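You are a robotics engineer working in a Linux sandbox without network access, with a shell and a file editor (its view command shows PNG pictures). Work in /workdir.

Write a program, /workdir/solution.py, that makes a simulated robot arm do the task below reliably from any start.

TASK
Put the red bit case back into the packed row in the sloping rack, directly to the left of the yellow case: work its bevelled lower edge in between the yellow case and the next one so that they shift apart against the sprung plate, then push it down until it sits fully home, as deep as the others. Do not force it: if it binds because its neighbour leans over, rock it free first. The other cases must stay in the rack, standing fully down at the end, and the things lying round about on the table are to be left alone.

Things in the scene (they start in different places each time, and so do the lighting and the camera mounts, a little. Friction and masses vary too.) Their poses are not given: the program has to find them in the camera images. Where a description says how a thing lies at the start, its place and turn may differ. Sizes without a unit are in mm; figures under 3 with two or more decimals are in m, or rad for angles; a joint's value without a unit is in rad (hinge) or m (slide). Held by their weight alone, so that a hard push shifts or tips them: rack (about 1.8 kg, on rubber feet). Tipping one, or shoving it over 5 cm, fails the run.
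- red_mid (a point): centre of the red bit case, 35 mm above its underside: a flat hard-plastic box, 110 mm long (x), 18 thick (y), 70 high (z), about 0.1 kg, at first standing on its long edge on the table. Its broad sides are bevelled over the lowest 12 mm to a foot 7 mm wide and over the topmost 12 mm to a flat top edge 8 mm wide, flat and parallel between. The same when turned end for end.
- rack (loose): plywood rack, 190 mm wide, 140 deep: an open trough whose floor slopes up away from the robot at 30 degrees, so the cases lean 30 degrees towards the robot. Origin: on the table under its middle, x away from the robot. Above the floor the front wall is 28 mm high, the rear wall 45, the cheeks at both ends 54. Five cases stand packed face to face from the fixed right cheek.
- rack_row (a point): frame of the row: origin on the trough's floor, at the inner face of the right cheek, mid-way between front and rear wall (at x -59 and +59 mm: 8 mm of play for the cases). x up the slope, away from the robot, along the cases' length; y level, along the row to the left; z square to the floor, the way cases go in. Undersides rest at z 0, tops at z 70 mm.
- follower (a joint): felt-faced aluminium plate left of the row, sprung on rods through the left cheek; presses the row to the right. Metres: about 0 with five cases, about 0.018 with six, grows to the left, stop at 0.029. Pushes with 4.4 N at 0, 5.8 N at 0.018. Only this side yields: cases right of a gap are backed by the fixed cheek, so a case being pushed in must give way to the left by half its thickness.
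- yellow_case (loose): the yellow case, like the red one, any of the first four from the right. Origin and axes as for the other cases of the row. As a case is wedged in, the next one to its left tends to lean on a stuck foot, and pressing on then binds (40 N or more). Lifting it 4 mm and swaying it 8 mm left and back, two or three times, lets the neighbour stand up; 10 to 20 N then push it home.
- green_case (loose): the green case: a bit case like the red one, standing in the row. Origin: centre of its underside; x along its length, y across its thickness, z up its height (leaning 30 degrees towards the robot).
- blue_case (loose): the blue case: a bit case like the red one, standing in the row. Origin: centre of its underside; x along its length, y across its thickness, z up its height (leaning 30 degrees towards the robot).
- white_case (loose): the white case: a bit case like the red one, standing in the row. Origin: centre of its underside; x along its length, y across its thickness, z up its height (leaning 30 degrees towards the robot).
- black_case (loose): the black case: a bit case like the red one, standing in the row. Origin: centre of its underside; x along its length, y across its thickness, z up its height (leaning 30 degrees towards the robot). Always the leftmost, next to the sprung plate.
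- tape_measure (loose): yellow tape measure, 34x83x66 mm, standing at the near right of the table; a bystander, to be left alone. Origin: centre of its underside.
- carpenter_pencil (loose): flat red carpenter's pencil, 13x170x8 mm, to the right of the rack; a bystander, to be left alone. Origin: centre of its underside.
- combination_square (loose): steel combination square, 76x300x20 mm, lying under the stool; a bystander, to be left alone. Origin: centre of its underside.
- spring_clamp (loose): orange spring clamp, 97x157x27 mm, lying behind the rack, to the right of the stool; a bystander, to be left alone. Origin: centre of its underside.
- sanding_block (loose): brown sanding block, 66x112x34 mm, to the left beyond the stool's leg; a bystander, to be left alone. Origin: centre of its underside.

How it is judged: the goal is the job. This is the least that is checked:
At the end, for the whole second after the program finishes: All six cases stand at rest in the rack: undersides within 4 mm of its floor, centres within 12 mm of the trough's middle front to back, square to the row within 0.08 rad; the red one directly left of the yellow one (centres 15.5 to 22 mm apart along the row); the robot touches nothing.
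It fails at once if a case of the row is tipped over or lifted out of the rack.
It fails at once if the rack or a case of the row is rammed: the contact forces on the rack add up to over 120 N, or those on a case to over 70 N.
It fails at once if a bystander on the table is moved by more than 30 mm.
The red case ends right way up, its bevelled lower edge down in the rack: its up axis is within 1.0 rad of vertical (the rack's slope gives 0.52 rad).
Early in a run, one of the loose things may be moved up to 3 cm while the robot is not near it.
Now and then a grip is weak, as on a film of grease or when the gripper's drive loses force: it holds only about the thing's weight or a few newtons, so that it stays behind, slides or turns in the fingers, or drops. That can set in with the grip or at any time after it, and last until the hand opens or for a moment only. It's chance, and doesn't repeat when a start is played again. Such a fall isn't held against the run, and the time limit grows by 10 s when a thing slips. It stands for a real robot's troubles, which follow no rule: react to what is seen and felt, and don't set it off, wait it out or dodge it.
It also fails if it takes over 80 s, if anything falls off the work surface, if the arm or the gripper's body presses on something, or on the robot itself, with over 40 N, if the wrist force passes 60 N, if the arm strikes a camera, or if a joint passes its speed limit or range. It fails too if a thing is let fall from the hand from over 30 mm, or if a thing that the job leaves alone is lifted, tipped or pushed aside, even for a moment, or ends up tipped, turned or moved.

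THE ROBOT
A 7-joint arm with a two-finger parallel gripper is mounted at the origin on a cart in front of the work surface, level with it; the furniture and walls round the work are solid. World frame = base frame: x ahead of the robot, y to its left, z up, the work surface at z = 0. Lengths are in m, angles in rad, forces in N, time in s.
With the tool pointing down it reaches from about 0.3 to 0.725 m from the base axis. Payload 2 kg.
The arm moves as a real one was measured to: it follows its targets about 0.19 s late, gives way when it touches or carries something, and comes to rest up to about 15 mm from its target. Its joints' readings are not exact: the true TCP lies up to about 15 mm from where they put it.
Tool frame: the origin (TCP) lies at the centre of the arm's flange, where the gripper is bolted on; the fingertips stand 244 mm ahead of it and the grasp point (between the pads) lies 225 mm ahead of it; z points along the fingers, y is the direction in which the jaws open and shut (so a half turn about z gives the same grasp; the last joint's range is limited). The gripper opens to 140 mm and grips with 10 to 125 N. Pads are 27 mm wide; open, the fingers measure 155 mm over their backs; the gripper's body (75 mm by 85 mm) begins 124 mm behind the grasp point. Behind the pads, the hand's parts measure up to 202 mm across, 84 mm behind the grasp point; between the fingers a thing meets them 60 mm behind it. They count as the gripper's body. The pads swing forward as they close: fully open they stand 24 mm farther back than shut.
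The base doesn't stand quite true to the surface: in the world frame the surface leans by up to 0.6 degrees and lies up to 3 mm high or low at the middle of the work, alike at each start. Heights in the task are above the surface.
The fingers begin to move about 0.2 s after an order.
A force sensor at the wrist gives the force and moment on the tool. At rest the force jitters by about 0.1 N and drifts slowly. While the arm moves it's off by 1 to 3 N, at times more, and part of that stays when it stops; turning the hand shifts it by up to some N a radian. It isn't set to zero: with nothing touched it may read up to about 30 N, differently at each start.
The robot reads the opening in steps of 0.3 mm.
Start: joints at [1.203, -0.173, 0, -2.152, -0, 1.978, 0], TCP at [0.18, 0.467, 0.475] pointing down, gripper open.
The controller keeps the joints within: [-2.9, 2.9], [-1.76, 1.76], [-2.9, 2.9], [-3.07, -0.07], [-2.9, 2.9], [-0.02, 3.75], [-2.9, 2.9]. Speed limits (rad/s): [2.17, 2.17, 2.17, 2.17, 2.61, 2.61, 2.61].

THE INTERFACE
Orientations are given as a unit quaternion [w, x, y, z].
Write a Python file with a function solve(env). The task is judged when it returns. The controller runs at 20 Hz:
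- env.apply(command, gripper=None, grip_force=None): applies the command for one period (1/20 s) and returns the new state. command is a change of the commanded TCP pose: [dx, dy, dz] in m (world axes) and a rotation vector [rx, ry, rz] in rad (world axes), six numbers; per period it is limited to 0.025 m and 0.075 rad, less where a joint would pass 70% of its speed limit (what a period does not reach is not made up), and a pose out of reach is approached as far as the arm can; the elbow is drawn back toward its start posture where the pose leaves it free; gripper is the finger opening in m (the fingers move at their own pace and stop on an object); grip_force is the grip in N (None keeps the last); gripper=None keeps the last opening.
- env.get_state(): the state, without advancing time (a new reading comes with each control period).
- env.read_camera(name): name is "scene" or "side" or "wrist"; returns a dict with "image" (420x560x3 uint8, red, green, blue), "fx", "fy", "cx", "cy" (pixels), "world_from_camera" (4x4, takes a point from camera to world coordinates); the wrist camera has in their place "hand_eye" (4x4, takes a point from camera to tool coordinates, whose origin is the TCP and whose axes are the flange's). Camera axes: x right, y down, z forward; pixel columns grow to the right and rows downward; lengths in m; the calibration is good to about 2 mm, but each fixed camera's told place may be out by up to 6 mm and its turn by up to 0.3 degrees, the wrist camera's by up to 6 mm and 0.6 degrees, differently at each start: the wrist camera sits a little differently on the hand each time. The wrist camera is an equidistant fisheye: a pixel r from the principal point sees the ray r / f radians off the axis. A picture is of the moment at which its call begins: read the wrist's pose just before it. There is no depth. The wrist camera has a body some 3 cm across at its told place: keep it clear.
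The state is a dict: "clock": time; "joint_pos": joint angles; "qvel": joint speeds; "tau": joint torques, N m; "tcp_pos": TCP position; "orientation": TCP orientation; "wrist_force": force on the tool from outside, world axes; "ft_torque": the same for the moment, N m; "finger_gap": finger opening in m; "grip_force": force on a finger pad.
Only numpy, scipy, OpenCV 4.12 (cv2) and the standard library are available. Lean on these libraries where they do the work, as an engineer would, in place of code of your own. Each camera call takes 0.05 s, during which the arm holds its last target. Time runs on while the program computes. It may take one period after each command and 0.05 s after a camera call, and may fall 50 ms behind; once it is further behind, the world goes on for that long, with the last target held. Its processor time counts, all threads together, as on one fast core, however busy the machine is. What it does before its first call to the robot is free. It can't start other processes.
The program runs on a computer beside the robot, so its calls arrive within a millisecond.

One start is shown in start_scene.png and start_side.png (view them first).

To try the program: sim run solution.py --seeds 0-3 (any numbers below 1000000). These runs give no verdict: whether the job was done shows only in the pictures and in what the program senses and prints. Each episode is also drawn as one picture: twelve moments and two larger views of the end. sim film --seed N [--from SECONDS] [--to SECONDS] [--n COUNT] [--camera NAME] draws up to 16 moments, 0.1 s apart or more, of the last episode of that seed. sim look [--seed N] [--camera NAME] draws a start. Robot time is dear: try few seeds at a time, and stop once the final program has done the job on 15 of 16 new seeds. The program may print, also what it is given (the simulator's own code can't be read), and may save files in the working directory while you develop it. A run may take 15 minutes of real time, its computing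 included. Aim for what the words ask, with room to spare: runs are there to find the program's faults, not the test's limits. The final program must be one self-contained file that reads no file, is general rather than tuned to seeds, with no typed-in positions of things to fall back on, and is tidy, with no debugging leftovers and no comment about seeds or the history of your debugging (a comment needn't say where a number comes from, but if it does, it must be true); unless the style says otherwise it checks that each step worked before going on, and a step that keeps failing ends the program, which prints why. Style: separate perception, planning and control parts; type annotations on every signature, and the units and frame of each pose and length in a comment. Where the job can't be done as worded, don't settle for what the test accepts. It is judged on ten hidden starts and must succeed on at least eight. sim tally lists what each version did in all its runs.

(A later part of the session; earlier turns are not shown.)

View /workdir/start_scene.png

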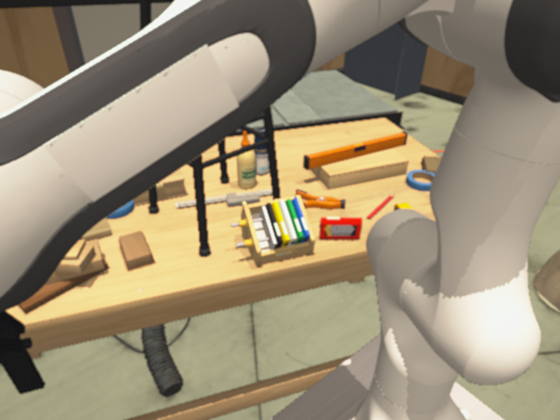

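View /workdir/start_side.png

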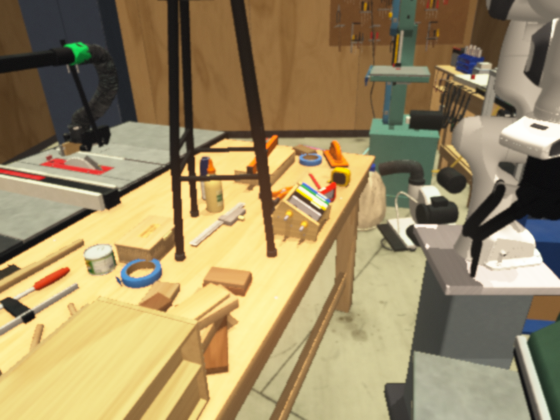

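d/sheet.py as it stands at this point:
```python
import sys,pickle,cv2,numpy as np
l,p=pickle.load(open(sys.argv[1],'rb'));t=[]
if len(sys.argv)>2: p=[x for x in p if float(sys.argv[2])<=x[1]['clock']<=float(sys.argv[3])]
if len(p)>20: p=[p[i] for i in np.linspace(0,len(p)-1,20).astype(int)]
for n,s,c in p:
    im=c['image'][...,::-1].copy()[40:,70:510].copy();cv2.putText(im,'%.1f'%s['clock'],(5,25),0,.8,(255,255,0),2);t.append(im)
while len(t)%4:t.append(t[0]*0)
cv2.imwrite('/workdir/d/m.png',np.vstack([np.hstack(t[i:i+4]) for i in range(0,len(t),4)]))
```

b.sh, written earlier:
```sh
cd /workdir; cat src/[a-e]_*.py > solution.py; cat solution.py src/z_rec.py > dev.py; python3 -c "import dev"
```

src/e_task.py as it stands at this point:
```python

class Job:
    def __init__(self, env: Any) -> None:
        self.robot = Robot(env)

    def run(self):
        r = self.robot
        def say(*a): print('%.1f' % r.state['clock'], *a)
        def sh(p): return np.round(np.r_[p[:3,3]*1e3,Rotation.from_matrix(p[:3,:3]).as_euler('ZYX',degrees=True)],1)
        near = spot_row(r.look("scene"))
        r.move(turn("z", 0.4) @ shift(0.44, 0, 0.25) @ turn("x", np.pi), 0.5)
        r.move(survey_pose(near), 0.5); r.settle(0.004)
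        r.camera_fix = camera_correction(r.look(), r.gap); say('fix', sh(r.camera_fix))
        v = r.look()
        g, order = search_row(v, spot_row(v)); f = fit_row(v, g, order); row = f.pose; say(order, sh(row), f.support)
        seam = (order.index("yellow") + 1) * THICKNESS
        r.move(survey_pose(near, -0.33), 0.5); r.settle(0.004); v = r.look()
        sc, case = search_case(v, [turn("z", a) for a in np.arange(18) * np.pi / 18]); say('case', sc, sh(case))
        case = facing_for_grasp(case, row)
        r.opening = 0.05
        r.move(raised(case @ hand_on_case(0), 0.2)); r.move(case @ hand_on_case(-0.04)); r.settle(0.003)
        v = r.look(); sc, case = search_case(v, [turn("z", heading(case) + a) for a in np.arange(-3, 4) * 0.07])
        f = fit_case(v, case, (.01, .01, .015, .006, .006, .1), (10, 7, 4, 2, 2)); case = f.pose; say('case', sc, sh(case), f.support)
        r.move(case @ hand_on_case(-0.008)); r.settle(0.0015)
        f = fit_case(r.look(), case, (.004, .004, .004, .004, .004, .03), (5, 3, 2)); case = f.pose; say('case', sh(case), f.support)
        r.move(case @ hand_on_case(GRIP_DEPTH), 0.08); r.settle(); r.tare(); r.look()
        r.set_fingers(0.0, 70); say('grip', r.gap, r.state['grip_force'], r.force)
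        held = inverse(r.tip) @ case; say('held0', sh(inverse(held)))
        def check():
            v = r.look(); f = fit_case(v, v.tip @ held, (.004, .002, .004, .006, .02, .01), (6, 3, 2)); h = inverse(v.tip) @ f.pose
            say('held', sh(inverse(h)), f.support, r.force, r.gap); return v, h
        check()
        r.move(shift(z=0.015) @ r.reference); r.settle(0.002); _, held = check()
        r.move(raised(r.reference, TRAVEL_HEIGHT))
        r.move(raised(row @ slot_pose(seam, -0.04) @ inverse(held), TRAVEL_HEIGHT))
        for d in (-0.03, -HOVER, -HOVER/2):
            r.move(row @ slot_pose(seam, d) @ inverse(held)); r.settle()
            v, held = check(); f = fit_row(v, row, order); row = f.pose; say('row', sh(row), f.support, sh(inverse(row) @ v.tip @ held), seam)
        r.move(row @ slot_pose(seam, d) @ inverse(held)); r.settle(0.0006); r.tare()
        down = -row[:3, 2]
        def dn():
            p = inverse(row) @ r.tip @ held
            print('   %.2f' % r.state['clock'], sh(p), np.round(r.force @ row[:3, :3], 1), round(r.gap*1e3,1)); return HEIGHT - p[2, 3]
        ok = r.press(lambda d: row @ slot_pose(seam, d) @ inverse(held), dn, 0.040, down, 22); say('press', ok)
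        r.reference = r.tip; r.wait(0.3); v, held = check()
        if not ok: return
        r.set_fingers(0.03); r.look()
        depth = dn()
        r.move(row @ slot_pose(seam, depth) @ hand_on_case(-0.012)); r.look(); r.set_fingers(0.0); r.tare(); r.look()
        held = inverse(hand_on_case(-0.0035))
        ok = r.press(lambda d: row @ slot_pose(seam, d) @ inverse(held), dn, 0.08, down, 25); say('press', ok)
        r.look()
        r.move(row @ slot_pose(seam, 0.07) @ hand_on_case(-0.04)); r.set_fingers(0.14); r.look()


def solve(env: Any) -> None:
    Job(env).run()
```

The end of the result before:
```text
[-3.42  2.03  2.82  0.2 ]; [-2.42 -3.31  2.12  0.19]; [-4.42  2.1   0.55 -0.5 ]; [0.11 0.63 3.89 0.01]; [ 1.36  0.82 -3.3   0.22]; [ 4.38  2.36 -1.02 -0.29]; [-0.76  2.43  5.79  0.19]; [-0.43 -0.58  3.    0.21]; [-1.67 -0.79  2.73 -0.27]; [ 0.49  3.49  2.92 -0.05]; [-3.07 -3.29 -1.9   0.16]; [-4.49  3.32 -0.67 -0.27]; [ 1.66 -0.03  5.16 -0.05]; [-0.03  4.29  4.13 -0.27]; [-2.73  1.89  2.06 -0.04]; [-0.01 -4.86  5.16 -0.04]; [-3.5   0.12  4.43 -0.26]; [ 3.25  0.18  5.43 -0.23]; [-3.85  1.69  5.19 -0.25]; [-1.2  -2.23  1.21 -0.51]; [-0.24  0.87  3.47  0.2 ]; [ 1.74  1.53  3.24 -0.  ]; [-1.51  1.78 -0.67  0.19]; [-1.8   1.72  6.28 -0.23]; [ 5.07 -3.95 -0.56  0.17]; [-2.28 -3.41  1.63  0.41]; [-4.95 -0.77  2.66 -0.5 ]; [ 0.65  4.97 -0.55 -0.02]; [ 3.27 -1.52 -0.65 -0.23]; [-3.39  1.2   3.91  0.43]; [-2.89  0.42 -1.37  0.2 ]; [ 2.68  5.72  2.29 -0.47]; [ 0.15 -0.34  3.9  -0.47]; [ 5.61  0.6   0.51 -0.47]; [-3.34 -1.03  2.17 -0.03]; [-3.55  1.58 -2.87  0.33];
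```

```bash
cd /workdir; python3 - <<'E'
s=open('src/e_task.py').read()
l="        r.camera_fix = camera_correction(r.look(), r.gap); say('fix', sh(r.camera_fix))\n"
s=s.replace(l,'').replace("        near = spot_row(r.look(\"scene\"))\n",l+"        near = spot_row(r.look(\"scene\"))\n")
open('src/e_task.py','w').write(s)
E
sh b.sh && sim run dev.py --seeds 1 | tee d/out.txt; python3 d/sheet.py $(grep REC d/out.txt | awk '{print $2}')
```

View /workdir/d/m.png

```text
seed 1: ran (24.4 s)
  peaks (forces smoothed over 0.04 s; joint_speed as a share of its limit): {'wrist_N': 21.65, 'joint_speed': 0.41}
  printed:
    0.0 fix [-2.4 -3.3  2.1  0.2 -0.   0. ]
    3.0 ['white', 'yellow', 'green', 'blue', 'black'] [ 515.8 -196.5   48.6  -12.4  -30.1   -0. ] 0.9965277777777778
    4.2 case 0.6003722548484802 [ 577.3 -345.9    0.     0.     0.     0. ]
    8.6 case 0.891552209854126 [ 568.9 -339.9    5.1 -177.6    0.1    0.1] 0.7785714285714286
    9.4 case [ 569.1 -339.2    4.9 -177.4    0.1    0.2] 0.7727272727272727
    11.9 grip 0.013588 72.35132536667152 [-0.51 -0.3   1.38]
    11.9 held0 [  -0.5    0.    47.9    0.1   15.  -180. ]
    11.9 held [  0.    0.2  48.6   0.1  14.7 180. ] 0.5681818181818182 [-0.51 -0.3   1.38] 0.013588
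    13.5 held [ -0.    0.2  48.4   0.1  14.9 180. ] 0.5681818181818182 [-0.35  0.08 -0.61] 0.013588
    19.2 held [  0.3   0.1  48.2   0.   14.5 179.9] 0.5075757575757576 [-2.7  -3.45 -1.49] 0.013588
    19.2 row [ 515.  -194.9   46.5  -12.   -30.1   -0.4] 0.2604166666666667 [  5.4  33.9 100.9  -0.3   0.5   0.2] 0.036
    20.1 held [  0.4   0.1  48.2  -0.1  14.3 179.9] 0.5075757575757576 [-3.08 -3.61 -1.85] 0.013588
    20.1 row [ 513.6 -194.3   48.7  -12.1  -30.1   -0.4] 0.3715277777777778 [ 3.1 35.5 77.5  0.1  0.3  0.2] 0.036
    20.6 held [  0.4   0.   48.4  -0.1  14.2 179.8] 0.5378787878787878 [-2.75 -3.23 -1.55] 0.013588
    20.6 row [ 513.8 -194.3   48.6  -12.   -30.1   -0.6] 0.3263888888888889 [ 4.5 36.1 75.1  0.   0.1  0.2] 0.036
       21.60 [ 4.1 36.  74.4  0.   0.   0. ] [-0.1 -0.2 -0.2] 13.6
       21.60 [ 4.1 36.  74.4  0.   0.   0. ] [-0.1 -0.2 -0.2] 13.6
       21.65 [ 4.1 36.  74.4  0.   0.   0. ] [ 0.   0.1 -0. ] 13.6
       21.70 [ 4.1 36.  74.4  0.   0.   0. ] [ 0.2 -0.1  0. ] 13.6
       21.75 [ 4.4 35.9 74.2  0.  -0.  -0. ] [ 0.3 -0.2  0.3] 13.6
       21.80 [ 5.  35.8 73.4  0.  -0.1 -0. ] [0.6 0.4 0.3] 13.6
       21.85 [ 5.3 35.7 72.3  0.  -0.2 -0. ] [ 0.7 -0.1  0.5] 13.6
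       21.90 [ 5.  35.8 71.  -0.  -0.2 -0. ] [ 0.1 -0.6  0.6] 13.6
       21.95 [ 3.7 35.9 69.8 -0.1  0.   0. ] [-0.4  0.2 -0.4] 13.6
       22.00 [ 2.5 35.9 68.6 -0.1  0.2  0. ] [-0.4 -1.6  0.6] 13.6
       22.05 [ 2.8 35.7 67.7 -0.1  0.2  0. ] [-0.5 -1.  11.2] 13.6
       22.10 [ 2.9 36.  67.7 -0.   0.2  0. ] [-2.  -2.1 10.2] 13.6
       22.15 [ 2.8 36.  67.7 -0.   0.2  0. ] [-1.6 -2.7 11.1] 13.6
       22.20 [ 2.7 36.  67.6 -0.   0.2  0. ] [-1.1 -2.5 13.6] 13.6
       22.25 [ 2.8 36.  67.5 -0.   0.2  0. ] [-1.  -1.8 14.3] 13.6
       22.30 [ 2.8 36.  67.3 -0.   0.2  0. ] [-0.9 -1.6 15.2] 13.6
       22.35 [ 2.8 36.1 67.1 -0.   0.2  0. ] [-0.9 -1.7 15.7] 13.6
       22.40 [ 2.8 36.3 66.5 -0.   0.2 -0. ] [-1.1 -0.8 14.9] 13.6
       22.45 [ 2.9 36.6 65.7  0.   0.1 -0. ] [-0.5 -0.9 16.2] 13.6
       22.50 [ 3.  37.  64.8  0.   0.1 -0. ] [-0.8 -0.9 16. ] 13.6
       22.55 [ 3.1 37.5 63.9 -0.   0.1 -0. ] [-0.6 -0.6 16.4] 13.6
       22.60 [ 3.2 37.9 63.   0.   0.1 -0. ] [-0.5 -0.2 18. ] 13.6
       22.65 [ 3.3 38.4 62.2 -0.   0.1 -0. ] [-0.8 -2.  17.9] 13.6
       22.70 [ 3.3 38.8 61.3  0.   0.1 -0. ] [-0.5 -1.2 20.6] 13.6
       22.75 [ 3.4 39.1 60.6  0.1  0.1 -0. ] [-0.2 -0.1 22.5] 13.6
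    22.8 press False
    23.1 held [  0.3   0.1  47.8  -0.1  14.4 179.8] 0.5075757575757576 [-1.2   1.14  1.67] 0.013588
    REC d/r_021204.pkl
seed 1 drawn, picture: /workdir/pics/film_7_1.png
1 run
```

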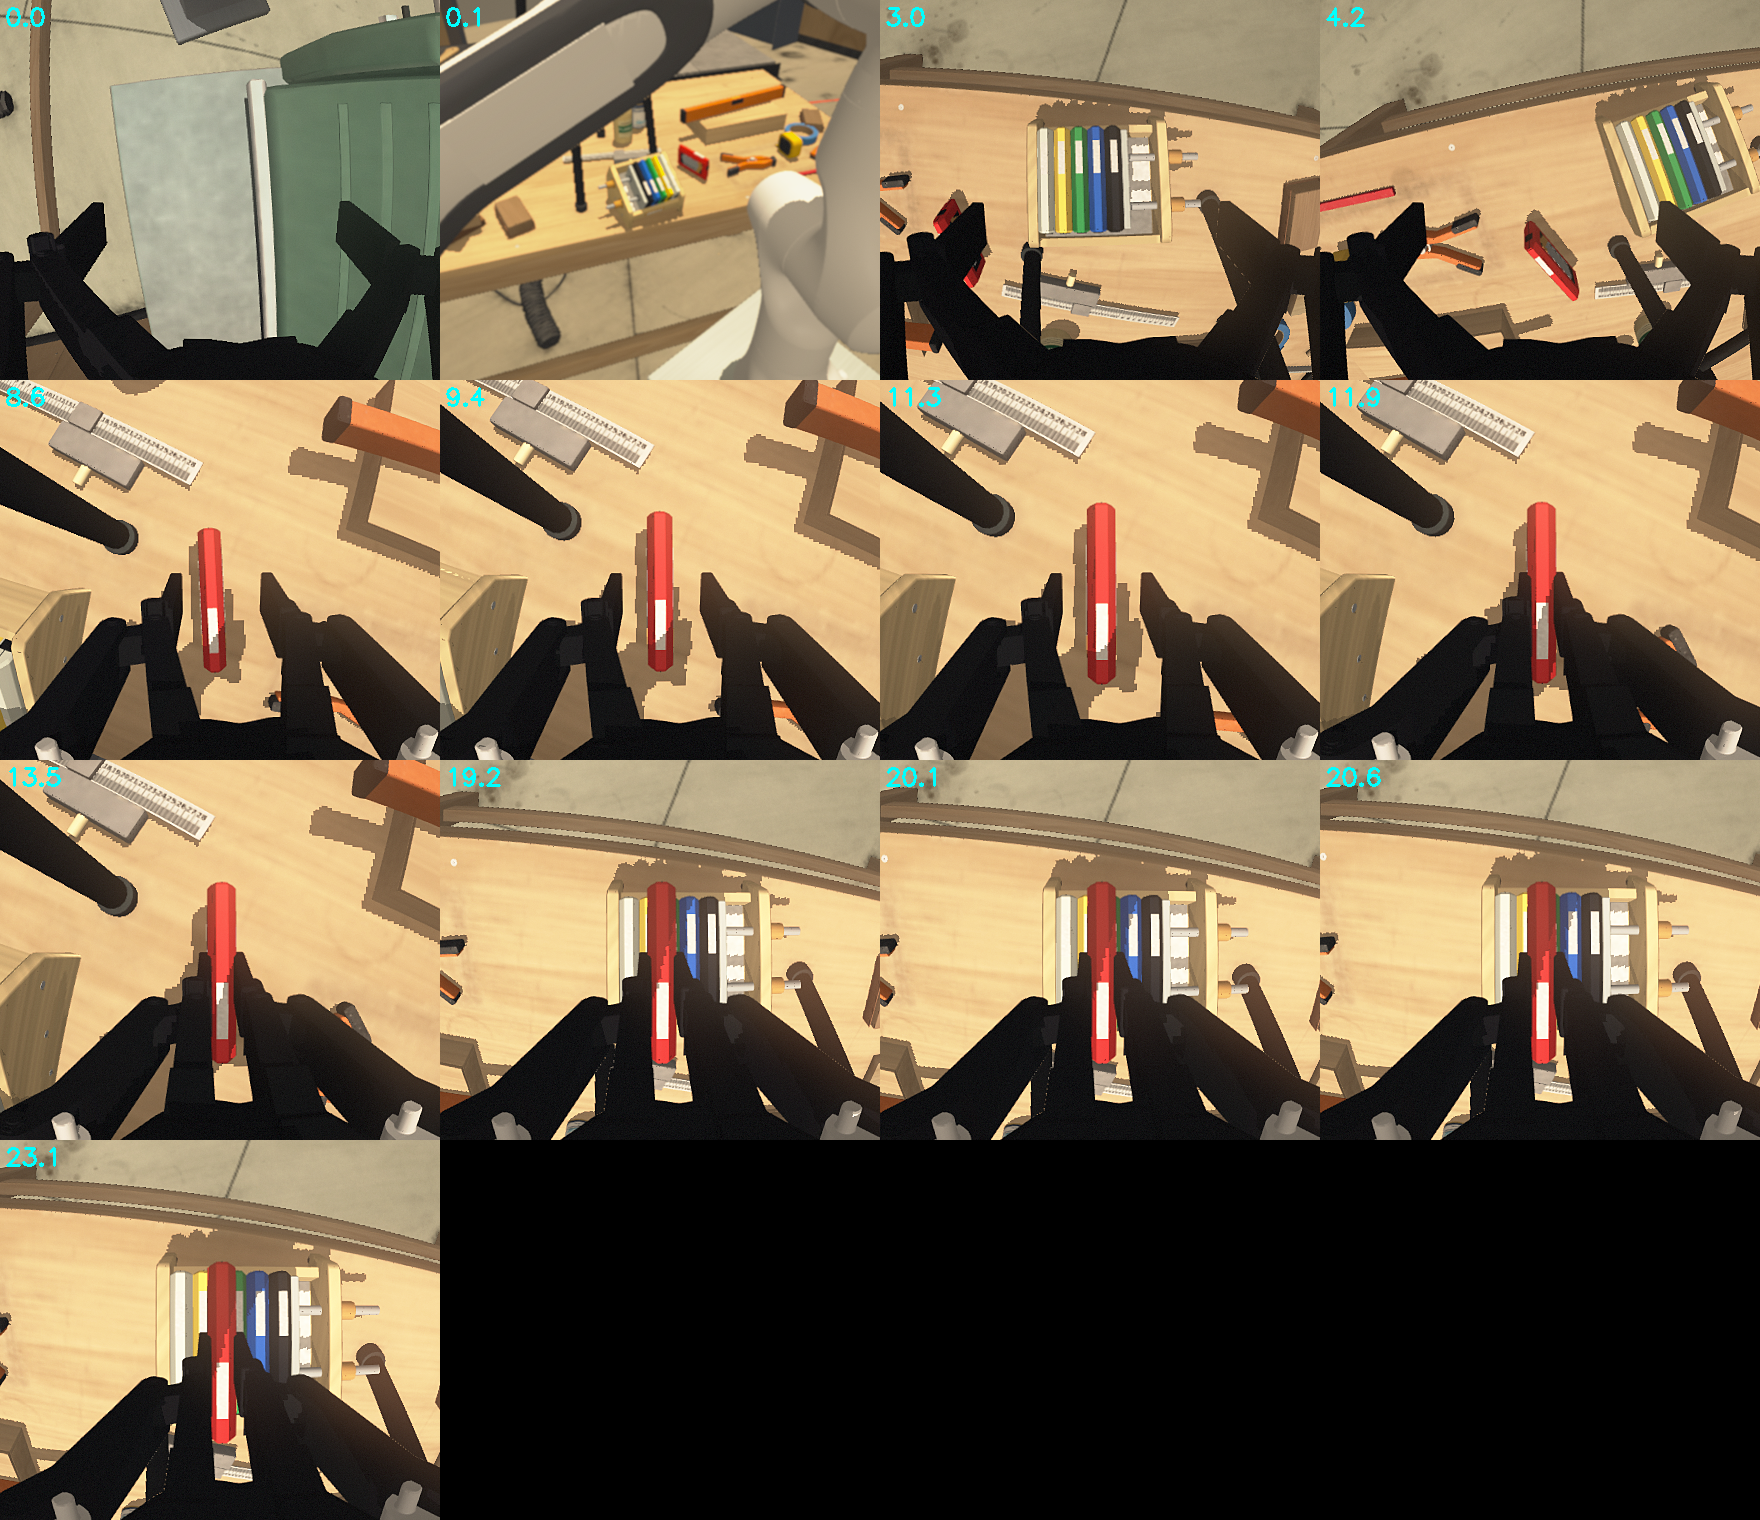

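```bash
cd /workdir; cat >> src/d_ctl.py <<'E'
    def sway(self, side: Array, distance: float, limit: float) -> float:
        """Shove a distance (m) along a unit direction (world) with up to a force (N), and come back.

        Returns how far (m) the hand got.
        """
        home, start, shove, farthest = self.reference, self.tip[:3, 3], 4.0, 0.0
        for count in range(1, 31):
            felt = -float(self.force @ side)
            farthest = max(farthest, float((self.tip[:3, 3] - start) @ side))
            if farthest > distance - 0.001 or felt > limit:
                break
            shove += 0.6 * (max(felt + 1.0, 3.0) - shove)
            self.step(shift(*side * min(0.002 * count, distance)) @ home, shove * side)
        for _ in range(8):
            self.step(home)
        return farthest

E
python3 - <<'E'
s=open('src/e_task.py').read()
a=s.index("        ok = r.press(lambda d: row @ slot_pose(seam, d) @ inverse(held), dn, 0.040")
b=s.index("        if not ok: return")
s=s[:a]+'''        step0 = r.step
        def st(*a):
            step0(*a); p = inverse(row) @ r.tip @ held
            if round(r.state['clock']*20) % 2 == 0: print('   %.2f' % r.state['clock'], sh(p), np.round(r.force @ row[:3, :3], 1), round(r.gap*1e3,1))
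        r.step = st
        for k in range(4):
            ok = r.press(lambda d: row @ slot_pose(seam, d) @ inverse(held), dn, 0.040, down, 24); say('press', ok)
            d = dn()
            if ok: break
            r.move(row @ slot_pose(seam, d - 0.004) @ inverse(held)); r.wait(0.3); check()
            for j in range(2): say('sway', r.sway(row[:3, 1], 0.008, 16))
            check()
        r.reference = r.tip; r.wait(0.3); v, held = check()
'''+s[b:]
s=s.replace("            print('   %.2f' % r.state['clock'], sh(p), np.round(r.force @ row[:3, :3], 1), round(r.gap*1e3,1)); return","            return")
open('src/e_task.py','w').write(s)
E
sh b.sh && sim run dev.py --seeds 1 | tee d/out.txt; python3 d/sheet.py $(grep REC d/out.txt | awk '{print $2}') 20 100
```

View /workdir/d/m.png

```text
seed 1: ran (42.4 s)
  peaks (forces smoothed over 0.04 s; joint_speed as a share of its limit): {'wrist_N': 26.07, 'joint_speed': 0.41}
  printed:
    0.0 fix [-2.4 -3.3  2.1  0.2 -0.   0. ]
    3.0 ['white', 'yellow', 'green', 'blue', 'black'] [ 515.8 -196.5   48.6  -12.4  -30.1   -0. ] 0.9965277777777778
    4.2 case 0.6003722548484802 [ 577.3 -345.9    0.     0.     0.     0. ]
    8.6 case 0.891552209854126 [ 568.9 -339.9    5.1 -177.6    0.1    0.1] 0.7785714285714286
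    9.4 case [ 569.1 -339.2    4.9 -177.4    0.1    0.2] 0.7727272727272727
    11.9 grip 0.013588 72.23786791049861 [-0.08 -0.84  0.86]
    11.9 held0 [  -0.5    0.    47.9    0.1   15.  -180. ]
    11.9 held [   0.     0.1   48.7    0.1   14.8 -180. ] 0.5681818181818182 [-0.08 -0.84  0.86] 0.013588
    13.5 held [  -0.1    0.1   48.4   -0.    14.9 -180. ] 0.5984848484848485 [-0.31  0.06 -0.68] 0.016432
    19.2 held [   0.2    0.1   47.8   -0.1   14.7 -179.9] 0.5227272727272727 [-2.64 -3.51 -1.46] 0.016432
    19.2 row [ 515.1 -194.9   46.   -12.1  -30.1   -0.3] 0.21875 [  5.6  33.8 101.8  -0.2   0.3   0.1] 0.036
    20.1 held [   0.2    0.1   47.6   -0.1   14.7 -180. ] 0.5075757575757576 [-2.79 -3.16 -1.66] 0.016432
    20.1 row [ 513.5 -194.4   49.1  -12.1  -30.1   -0.5] 0.3576388888888889 [ 3.1 35.8 76.9 -0.   0.1  0.1] 0.036
    20.5 held [   0.2    0.1   47.7   -0.1   14.6 -180. ] 0.5151515151515151 [-2.59 -3.15 -2.56] 0.016432
    20.5 row [ 513.8 -194.4   48.9  -11.9  -30.    -0.7] 0.3576388888888889 [ 4.2 35.7 75.  -0.1 -0.   0.1] 0.036
       21.20 [ 4.3 36.  75.  -0.  -0.   0. ] [-0.1  0.  -0.3] 16.4
       21.30 [ 5.1 35.7 73.9 -0.  -0.2 -0. ] [0.2 0.3 0.2] 16.4
       21.40 [ 4.9 35.5 71.5 -0.  -0.2 -0. ] [ 0.2 -0.5  0.4] 16.4
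       21.50 [ 2.3 35.8 69.  -0.1  0.2  0. ] [-0.5  0.6  0.6] 16.4
       21.60 [ 3.4 36.4 67.  -0.   0.1  0. ] [-1.  -1.4 13.1] 13.6
       21.70 [ 3.4 36.6 66.9 -0.   0.1 -0. ] [-1.3 -2.1 11.8] 13.6
       21.80 [ 3.5 36.6 66.7 -0.   0.1 -0. ] [-1.3 -1.5 15.9] 13.6
       21.90 [ 3.5 36.6 66.4 -0.   0.1 -0. ] [-1.1 -0.7 16.5] 13.6
       22.00 [ 3.6 37.2 64.8 -0.   0.  -0. ] [-1.  -0.3 17.4] 13.6
       22.10 [ 3.8 38.3 62.7  0.  -0.  -0. ] [-0.4 -0.2 18.6] 13.6
       22.20 [ 4.  39.2 60.7  0.  -0.   0. ] [-0.8 -0.3 21.1] 13.6
       22.30 [ 4.1 39.8 59.4 -0.  -0.   0. ] [-0.6 -1.1 22.1] 13.6
    22.4 press False
       22.40 [ 4.3 40.9 57.1 -0.  -0.1  0. ] [-0.6  0.6 20.5] 13.6
       22.50 [ 4.7 41.6 55.6  0.  -0.1  0. ] [-2.6  0.3  7.7] 13.6
       22.60 [ 4.4 40.8 56.6  0.  -0.   0. ] [ 0.3  3.  -0. ] 13.6
       22.70 [ 4.3 39.8 58.3 -0.   0.   0. ] [ 0.2  2.8 -1.9] 13.6
       22.80 [ 4.3 39.9 58.6  0.  -0.   0. ] [ 0.7  2.8 -2.4] 13.6
       22.90 [ 4.3 39.9 58.6  0.  -0.   0. ] [ 1.   2.3 -2.5] 13.6
    22.9 held [   1.3    0.1   47.2   -0.1   14.4 -179.9] 0.5227272727272727 [ 2.52  1.79 -1.67] 0.013588
       23.00 [ 4.3 39.9 58.6  0.  -0.   0. ] [ 0.8  2.1 -2.4] 13.6
       23.10 [ 4.3 40.8 58.6  0.1 -0.   0. ] [-0.3 -3.7 -2.4] 13.6
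       23.20 [ 4.3 42.7 58.5 -0.   0.  -0. ] [ 0.6 -4.4 -2. ] 13.6
       23.30 [ 4.4 44.8 58.9 -0.   0.  -0. ] [ 0.4 -4.5 -0.1] 13.6
       23.40 [ 4.3 44.9 59.4 -0.  -0.  -0. ] [ 0.3 -4.6 -1.5] 13.6
       23.50 [ 4.4 45.3 59.6 -0.  -0.  -0. ] [-0.2 -5.7 -0.6] 13.6
       23.60 [ 4.4 45.7 59.9 -0.  -0.  -0. ] [ 0.3 -4.7 -1.5] 13.6
       23.70 [ 4.3 45.7 59.9 -0.  -0.  -0. ] [ 0.1 -4.3 -1.6] 13.6
       23.80 [ 4.3 45.7 59.9 -0.  -0.  -0. ] [ 0.3 -4.4 -1.7] 13.6
       23.90 [ 4.4 45.7 60.  -0.  -0.  -0. ] [ 0.3 -4.5 -1.6] 13.6
       24.00 [ 4.3 45.7 60.  -0.  -0.1 -0. ] [ 0.2 -3.9 -1.5] 13.6
       24.10 [ 4.3 45.7 60.2 -0.  -0.1 -0. ] [ 0.  -4.4 -1.6] 13.6
       24.20 [ 4.3 45.7 60.3 -0.  -0.  -0. ] [ 0.3 -3.9  0.4] 13.6
       24.30 [ 4.2 46.  61.1  0.  -0.   0. ] [ 0.5 -3.3  0.2] 13.6
       24.40 [ 4.4 46.3 62.1  0.  -0.   0. ] [-0.5 -3.   0.4] 13.6
       24.50 [ 4.3 46.2 62.1  0.  -0.   0. ] [-0.1 -3.3  0.6] 13.6
       24.60 [ 4.3 43.6 62.3 -0.1 -0.   0. ] [-0.8 -1.3  0. ] 13.6
       24.70 [ 4.  37.2 62.6 -0.2 -0.1  0. ] [ 0.5  6.6 -0.4] 13.6
       24.80 [ 4.1 38.4 62.6  0.  -0.  -0. ] [ 0.  -0.8  2.3] 13.6
    24.9 sway 0.00637212110460662
       24.90 [ 4.2 38.  62.6 -0.  -0.  -0. ] [-0.   1.6  1.1] 13.6
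       25.00 [ 4.2 38.9 62.6 -0.  -0.  -0. ] [-0.1 -5.1  2.5] 13.6
       25.10 [ 4.4 41.  62.8 -0.1 -0.1 -0. ] [-0.1 -5.4  2.5] 13.6
       25.20 [ 4.4 44.3 63.   0.  -0.1 -0. ] [-0.6 -5.7  6.4] 13.6
       25.30 [ 4.5 44.2 63.  -0.  -0.1 -0. ] [-1.1 -4.   4.3] 13.6
       25.40 [ 4.6 44.7 63.  -0.  -0.1 -0. ] [-1.5 -6.9  6.5] 13.6
       25.50 [ 4.5 44.8 63.  -0.1 -0.1 -0. ] [-1.6 -7.   6.1] 13.6
       25.60 [ 4.5 44.8 63.  -0.1 -0.1 -0. ] [-1.4 -7.4  6.7] 13.6
       25.70 [ 4.5 45.  63.  -0.  -0.1 -0. ] [-1.2 -7.7  6.6] 13.6
       25.80 [ 4.6 45.2 63.  -0.1 -0.1 -0. ] [-1.4 -7.3  7.3] 13.6
       25.90 [ 4.4 43.6 63.  -0.2 -0.1 -0.1] [-0.6 -0.3  1.5] 13.6
       26.00 [ 4.1 38.3 63.1 -0.2 -0.1 -0.1] [-0.1 -2.4  0.5] 13.6
       26.10 [ 4.2 38.3 63.1 -0.  -0.1 -0. ] [-0.4 -2.3  2.3] 13.6
    26.1 sway 0.0070807098312132095
    26.1 held [   1.2    0.1   47.1   -0.1   14.6 -179.9] 0.5227272727272727 [-1.75 -0.74  1.21] 0.013588
       26.30 [ 4.2 37.7 63.1 -0.  -0.1 -0. ] [-0.4  1.1  1.5] 13.6
       26.40 [ 4.2 38.1 63.  -0.  -0.1 -0. ] [-0.7 -1.4  4.2] 13.6
       26.50 [ 4.2 38.1 63.  -0.  -0.1 -0. ] [-1.2 -1.4  7.8] 13.6
       26.60 [ 4.2 38.1 62.9 -0.1 -0.1 -0. ] [-1.2 -1.8  9.9] 13.6
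       26.70 [ 4.2 38.1 62.7 -0.1 -0.1 -0. ] [-0.9 -1.4 12.1] 13.6
       26.80 [ 4.2 38.3 62.3 -0.  -0.  -0. ] [-0.7 -1.7 13.5] 13.6
       26.90 [ 4.3 38.8 61.3 -0.  -0.  -0. ] [-0.4 -0.5 15.3] 13.6
       27.00 [ 4.4 39.3 60.1 -0.  -0.  -0. ] [-0.3 -0.7 16.1] 13.6
       27.10 [ 4.5 39.9 58.8 -0.  -0.  -0. ] [-0.6 -1.4 22. ] 13.6
       27.20 [ 4.5 39.9 58.7 -0.  -0.  -0. ] [-0.9 -1.8 23.7] 13.6
    27.2 press False
       27.30 [ 4.5 39.9 58.6 -0.  -0.  -0. ] [-1.5 -1.4 26.8] 13.6
       27.40 [ 4.9 40.  58.8 -0.  -0.1 -0. ] [-2.7 -0.6 11.7] 13.6
       27.50 [ 4.4 39.8 59.2 -0.  -0.  -0. ] [ 0.1  0.5 -0.3] 13.6
       27.60 [ 4.3 39.4 60.1  0.  -0.  -0. ] [ 0.   0.5 -0.3] 13.6
       27.70 [ 4.3 39.2 60.3  0.  -0.  -0. ] [ 0.2  0.8 -0.2] 13.6
       27.80 [ 4.3 39.2 60.3  0.  -0.  -0. ] [ 0.1  1.  -0.3] 13.6
    27.8 held [   1.3    0.    47.3   -0.1   14.4 -179.9] 0.5151515151515151 [ 0.4   0.89 -0.18] 0.013588
       27.90 [ 4.3 39.2 60.3  0.  -0.  -0. ] [ 0.2  0.8 -0.1] 13.6
       28.00 [ 4.3 40.1 60.3  0.1 -0.   0. ] [ 0.  -5.6  1.3] 13.6
       28.10 [ 4.3 41.8 60.5 -0.  -0.  -0. ] [ 0.4 -6.3  0.6] 13.6
       28.20 [ 4.4 44.3 60.6  0.  -0.  -0. ] [-0.1 -5.8  0.5] 13.6
       28.30 [ 4.4 46.  60.6  0.2 -0.   0. ] [ 0.4 -5.6  0.2] 13.6
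       28.40 [ 4.4 46.  60.8  0.  -0.  -0. ] [ 0.4 -6.1  0.2] 13.6
       28.50 [ 4.4 46.  60.9  0.  -0.  -0. ] [ 0.5 -6.   0.5] 13.6
       28.60 [ 4.4 46.  61.1  0.  -0.  -0. ] [ 0.4 -6.5  0.6] 13.6
       28.70 [ 4.4 46.  61.2  0.  -0.  -0. ] [ 0.2 -6.1  0.3] 13.6
       28.80 [ 4.4 46.1 61.4  0.  -0.  -0. ] [ 0.2 -6.1  0.7] 13.6
       28.90 [ 4.4 46.1 61.6  0.  -0.  -0. ] [ 0.2 -5.7  0.5] 13.6
       29.00 [ 4.4 46.1 61.7  0.  -0.  -0. ] [ 0.4 -5.6  0.5] 13.6
       29.10 [ 4.4 46.1 61.9  0.  -0.  -0. ] [ 0.  -5.5  0.3] 13.6
       29.20 [ 4.4 46.2 61.9  0.  -0.  -0. ] [ 0.3 -5.4  0.5] 13.6
       29.30 [ 4.4 46.2 62.   0.  -0.  -0. ] [ 0.1 -5.3  0.3] 13.6
       29.40 [ 4.4 46.2 62.   0.  -0.  -0. ] [ 0.1 -5.1  0.4] 13.6
       29.50 [ 4.1 44.1 62.1 -0.  -0.  -0. ] [-0.2 -2.5 -0.4] 13.6
       29.60 [ 3.8 37.7 62.3 -0.2 -0.  -0.1] [ 1.   3.7 -0.7] 13.6
       29.70 [ 3.9 38.8 62.3  0.  -0.  -0.1] [-0.2 -2.2  0.9] 13.6
    29.8 sway 0.0069230003873334495
       29.80 [ 3.9 38.2 62.4 -0.  -0.  -0.1] [ 0.1  1.1 -0.2] 13.6
       29.90 [ 3.9 39.2 62.4 -0.  -0.  -0. ] [-0.3 -5.1  1.3] 13.6
       30.00 [ 4.  41.6 62.6 -0.   0.  -0. ] [-0.2 -5.   1.5] 13.6
       30.10 [ 4.1 45.1 62.8  0.  -0.  -0. ] [-1.5 -5.9  4.9] 13.6
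       30.20 [ 4.1 44.9 62.8  0.  -0.  -0. ] [-1.3 -4.6  2.9] 13.6
       30.30 [ 4.1 45.4 62.8 -0.  -0.  -0. ] [-1.  -6.8  5. ] 13.6
       30.40 [ 4.1 45.4 62.8 -0.  -0.  -0. ] [-1.3 -6.3  4.5] 13.6
       30.50 [ 4.1 45.5 62.8 -0.  -0.  -0. ] [-1.3 -7.3  5.4] 13.6
       30.60 [ 4.1 45.5 62.8 -0.  -0.  -0. ] [-1.3 -7.2  5. ] 13.6
       30.70 [ 4.2 45.7 62.8 -0.  -0.  -0. ] [-1.4 -7.2  5.2] 13.6
       30.80 [ 4.  44.1 62.8 -0.1 -0.  -0. ] [-0.  -1.6  2.2] 13.6
       30.90 [ 3.7 38.5 62.8 -0.2 -0.  -0. ] [ 0.3 -2.8  0.4] 13.6
       31.00 [ 3.8 38.5 62.7 -0.   0.  -0. ] [-0.5 -2.6  3.3] 13.6
    31.1 sway 0.007062780510169972
    31.1 held [   1.2    0.    47.3   -0.2   14.5 -179.9] 0.5151515151515151 [-1.9  -0.44  1.41] 0.013588
       31.20 [ 3.7 38.  62.7 -0.   0.  -0. ] [-0.3  1.3  2.2] 13.6
       31.30 [ 3.7 38.3 62.6  0.   0.   0. ] [-0.6 -1.5  6.1] 13.6
       31.40 [ 3.8 38.3 62.5 -0.   0.  -0. ] [-1.  -1.5 10.5] 13.6
       31.50 [ 3.7 38.3 62.4 -0.   0.  -0. ] [-0.9 -1.6 12.9] 13.6
       31.60 [ 3.8 38.6 61.7 -0.   0.  -0. ] [-1.  -1.1 13.7] 13.6
       31.70 [ 3.9 39.2 60.4  0.  -0.  -0. ] [-1.  -1.1 15.6] 13.6
       31.80 [ 4.  39.9 58.9  0.  -0.  -0. ] [-0.8 -0.6 17. ] 13.6
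       31.90 [ 4.1 40.7 56.3  0.  -0.  -0. ] [-0.8 -0.2 23.2] 13.6
       32.00 [ 4.2 41.1 55.8  0.   0.  -0. ] [-1.7 -1.1 22.4] 13.6
       32.10 [ 4.2 41.5 54.9  0.   0.  -0. ] [-1.2 -0.6 22.9] 13.6
       32.20 [ 4.3 42.3 53.3  0.   0.  -0. ] [-0.9 -1.2 23.3] 13.6
    32.2 press False
       32.30 [ 4.4 43.4 51.   0.  -0.  -0. ] [-0.2 -0.7 23.7] 13.6
       32.40 [ 4.8 43.9 50.   0.  -0.1  0. ] [-1.8 -0.1  6.9] 13.6
       32.50 [ 4.5 43.7 50.5  0.  -0.   0. ] [ 0.1  0.8 -0.4] 13.6
       32.60 [ 4.3 43.1 51.7  0.  -0.   0. ] [-0.1  0.5 -0.6] 13.6
       32.70 [ 4.2 42.8 52.4  0.1 -0.   0. ] [0.1 0.6 0. ] 13.6
       32.80 [ 4.2 42.7 52.5  0.1 -0.   0. ] [ 0.2  0.7 -0.1] 13.6
    32.8 held [   1.3    0.    47.    -0.1   14.2 -180. ] 0.5227272727272727 [0.34 0.68 0.03] 0.013588
       32.90 [ 4.2 42.7 52.5  0.1 -0.   0. ] [ 0.1  0.8 -0.3] 13.6
       33.00 [ 4.2 43.5 52.5  0.1 -0.   0. ] [-0.3 -4.9  1. ] 13.6
       33.10 [ 4.3 45.7 52.5  0.  -0.   0. ] [-0.5 -6.3  1.2] 13.6
       33.20 [ 4.3 48.  53.   0.   0.   0. ] [ 0.2 -5.9  0.8] 13.6
       33.30 [ 4.3 48.1 53.8  0.1 -0.   0. ] [ 0.5 -5.2  1.1] 13.6
       33.40 [ 4.3 48.6 54.4 -0.  -0.  -0. ] [-0.5 -7.5  1.2] 13.6
       33.50 [ 4.3 48.8 54.9 -0.  -0.  -0. ] [ 0.  -5.8 -0.1] 13.6
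       33.60 [ 4.2 48.9 54.9  0.  -0.   0. ] [ 0.2 -6.1 -0. ] 13.6
       33.70 [ 4.2 48.9 54.9  0.  -0.   0. ] [ 0.3 -6.   0. ] 13.6
       33.80 [ 4.2 48.9 54.9  0.  -0.   0. ] [ 0.6 -6.1 -0. ] 13.6
       33.90 [ 4.2 48.9 54.9  0.  -0.   0. ] [ 0.4 -6.1 -0. ] 13.6
       34.00 [ 4.2 48.9 54.9  0.  -0.   0. ] [ 0.5 -6.1 -0.1] 13.6
       34.10 [ 4.2 48.9 54.9  0.  -0.   0. ] [ 0.2 -6.  -0.1] 13.6
       34.20 [ 4.2 48.9 54.9  0.  -0.   0. ] [ 0.2 -6.2 -0.3] 13.6
       34.30 [ 4.2 48.9 54.9  0.  -0.   0. ] [ 0.2 -6.2 -0.1] 13.6
       34.40 [ 4.2 48.9 54.9  0.  -0.   0. ] [ 0.2 -6.1 -0.6] 13.6
       34.50 [ 4.  47.  55.  -0.1 -0.  -0. ] [ 0.4 -0.6 -0.3] 13.6
       34.60 [ 3.6 41.  55.2 -0.2 -0.  -0. ] [0.5 3.  2.4] 13.6
       34.70 [ 3.6 41.7 55.3  0.   0.  -0. ] [-0.1 -2.4  0.6] 13.6
    34.8 sway 0.006218826163275508
       34.80 [ 3.6 41.2 55.3 -0.   0.  -0.1] [0.3 1.3 0.2] 13.6
       34.90 [ 3.6 42.1 55.4 -0.   0.  -0. ] [ 0.  -5.3 -0. ] 13.6
       35.00 [ 3.6 44.3 55.4 -0.   0.  -0. ] [ 0.2 -6.3  0.8] 13.6
       35.10 [ 3.7 47.4 55.6  0.   0.1 -0. ] [ 0.4 -6.1  1.3] 13.6
       35.20 [ 3.7 48.1 55.9  0.1  0.1  0. ] [-0.3 -6.2  1.6] 13.6
       35.30 [ 3.7 48.3 55.9 -0.   0.1 -0. ] [-0.3 -6.8  1.2] 13.6
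       35.40 [ 3.7 48.7 55.9  0.   0.1  0. ] [-0.5 -6.8  1.2] 13.6
       35.50 [ 3.8 48.7 56.  -0.   0.1  0. ] [ 0.1 -4.8  0.8] 13.6
       35.60 [ 3.5 44.3 56.1 -0.2  0.   0. ] [ 0.2 -2.6  0.4] 13.6
       35.70 [ 3.6 40.8 56.2 -0.1  0.  -0. ] [-0.2  1.2  3.5] 13.6
       35.80 [ 3.6 41.  56.2  0.   0.  -0. ] [-0.9 -0.5  4.5] 13.6
    35.8 sway 0.007151058237825084
    35.8 held [   1.3    0.    47.4   -0.2   14.4 -179.9] 0.5303030303030303 [-3.06  0.17  3.49] 0.013588
       35.90 [ 3.6 40.9 56.2  0.   0.  -0. ] [-0.9  0.7  4.5] 13.6
       36.00 [ 3.5 40.9 56.2  0.   0.  -0. ] [-0.5  0.   7. ] 13.6
       36.10 [ 3.5 41.1 56.1  0.   0.  -0. ] [-0.9 -0.9  9.7] 13.6
       36.20 [ 3.5 41.1 55.9  0.   0.  -0. ] [-1.2 -1.  12.3] 13.6
       36.30 [ 3.5 41.4 55.3  0.   0.  -0. ] [-0.9 -0.5 13.2] 13.6
       36.40 [ 3.7 42.1 53.9  0.  -0.  -0. ] [-0.  -1.  13.2] 13.6
       36.50 [ 3.7 43.  51.8  0.  -0.  -0. ] [-0.2  0.  13.1] 13.6
       36.60 [ 4.  43.7 50.4 -0.  -0.  -0. ] [-1.8 -1.6 21. ] 13.6
       36.70 [ 3.8 43.7 50.2  0.   0.  -0. ] [-0.5 -0.7 22.4] 13.6
       36.80 [ 3.9 44.1 49.4  0.   0.  -0. ] [-1.2 -0.4 22.6] 13.6
       36.90 [ 3.9 44.8 47.9  0.   0.1  0. ] [-0.8 -0.8 23. ] 13.6
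    37.0 press False
       37.00 [ 4.  45.4 45.6 -0.   0.   0.1] [ 0.2  1.3 17.5] 13.6
       37.10 [ 4.3 45.6 43.3  0.  -0.   0. ] [-1.1  1.3  7.9] 13.6
       37.20 [ 4.  45.6 44.   0.   0.   0. ] [ 0.7  2.3 -2.4] 13.6
       37.30 [ 4.  45.5 45.3  0.1  0.   0.1] [ 0.3  0.9 -2.1] 13.6
       37.40 [ 4.  45.5 46.   0.1  0.   0.1] [ 0.6  1.2 -2.2] 13.6
       37.50 [ 3.9 45.4 46.1  0.1  0.   0.1] [ 0.5  1.2 -2.4] 13.6
    37.5 held [   1.3    0.1   47.1   -0.1   14.3 -179.9] 0.5227272727272727 [ 1.83  0.8  -1.87] 0.013588
       37.60 [ 3.9 45.4 46.1  0.1  0.   0.1] [ 0.6  1.2 -2.6] 13.6
       37.70 [ 4.  46.1 46.1  0.1  0.   0.1] [ 0.1 -4.3 -0.9] 13.6
       37.80 [ 4.  47.5 46.6  0.   0.   0. ] [ 0.1 -6.3 -0.2] 13.6
       37.90 [ 4.  49.6 47.5  0.   0.   0. ] [-0.  -6.  -0.4] 13.6
       38.00 [ 4.  50.5 48.3  0.1  0.   0. ] [-0.  -5.2 -0.4] 13.6
       38.10 [ 3.9 50.8 48.8 -0.   0.   0. ] [-0.3 -6.4 -0.6] 13.6
       38.20 [ 3.9 51.  49.  -0.   0.   0. ] [ 0.2 -5.4 -0.9] 13.6
       38.30 [ 3.9 51.  49.1 -0.   0.   0. ] [ 0.3 -6.  -0.7] 13.6
       38.40 [ 3.9 51.  49.2 -0.   0.   0. ] [ 0.3 -5.9 -0.9] 13.6
       38.50 [ 3.9 51.1 49.3 -0.   0.   0. ] [ 0.4 -5.8 -0.9] 13.6
       38.60 [ 3.9 51.1 49.4 -0.   0.   0. ] [ 0.2 -5.5 -0.8] 13.6
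       38.70 [ 3.9 51.1 49.5 -0.   0.   0. ] [ 0.3 -5.2 -0.5] 13.6
       38.80 [ 3.9 51.1 49.6 -0.   0.   0. ] [ 0.6 -5.  -0.6] 13.6
       38.90 [ 3.9 51.1 49.8 -0.   0.   0. ] [-0.  -4.6 -0.8] 13.6
       39.00 [ 3.9 51.2 49.9  0.   0.   0. ] [ 0.4 -4.  -0.4] 13.6
       39.10 [ 3.9 51.2 50.   0.   0.   0. ] [ 0.5 -3.9 -0.2] 13.6
       39.20 [ 3.8 49.  50.2 -0.1  0.  -0. ] [-0.4 -0.2  0.1] 13.6
       39.30 [ 3.6 42.8 50.7 -0.1  0.  -0. ] [ 0.2  6.6 -0.5] 13.6
       39.40 [ 3.7 43.8 50.8  0.   0.  -0. ] [-0.6 -1.7  1.1] 13.6
    39.5 sway 0.0057547484859233064
       39.50 [ 3.7 43.4 50.8 -0.   0.  -0. ] [-0.3  1.3  1.4] 13.6
       39.60 [ 3.7 44.3 50.7  0.   0.   0. ] [-0.5 -5.2  1.5] 13.6
       39.70 [ 3.8 46.5 50.7  0.   0.  -0. ] [-0.8 -5.   0.8] 13.6
       39.80 [ 3.9 50.  50.7  0.   0.  -0. ] [-1.1 -4.9  1.5] 13.6
       39.90 [ 3.9 49.7 50.8 -0.   0.  -0. ] [-1.1 -3.9  0. ] 13.6
       40.00 [ 3.9 50.1 50.8 -0.   0.  -0. ] [-1.4 -7.   1.2] 13.6
       40.10 [ 3.8 50.1 50.7 -0.   0.  -0. ] [-1.1 -7.5  1.4] 13.6
       40.20 [ 3.9 50.3 50.7 -0.   0.  -0. ] [-1.3 -7.8  1.7] 13.6
       40.30 [ 3.9 50.7 50.7 -0.   0.  -0. ] [-1.3 -7.7  1.5] 13.6
       40.40 [ 3.9 50.8 50.7 -0.   0.   0. ] [-0.9 -5.   1.1] 13.6
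       40.50 [ 3.8 46.  50.9 -0.1  0.  -0. ] [-0.7 -2.3  2. ] 13.6
       40.60 [ 3.8 43.6 51.  -0.1 -0.   0. ] [-1.  -0.5  3.1] 13.6
       40.70 [ 3.8 43.5 51.   0.  -0.  -0. ] [-0.5 -0.6  4. ] 13.6
    40.7 sway 0.00709238892176464
    40.7 held [   1.3    0.1   47.1   -0.1   14.4 -179.9] 0.5151515151515151 [-2.5  -0.07  3.27] 0.013588
       40.80 [ 3.9 43.4 51.   0.  -0.   0. ] [-0.6  0.2  2.9] 13.6
       40.90 [ 3.9 43.4 51.   0.  -0.   0. ] [-0.6  0.5  2.8] 13.6
       41.00 [ 3.9 43.4 51.   0.  -0.   0. ] [-0.5  0.4  2.9] 13.6
    41.0 held [   1.3    0.    47.1   -0.1   14.4 -180. ] 0.5227272727272727 [-2.03  0.71  2.36] 0.013588
    REC d/r_021204.pkl
seed 1 drawn, picture: /workdir/pics/film_8_1.png
1 run
```

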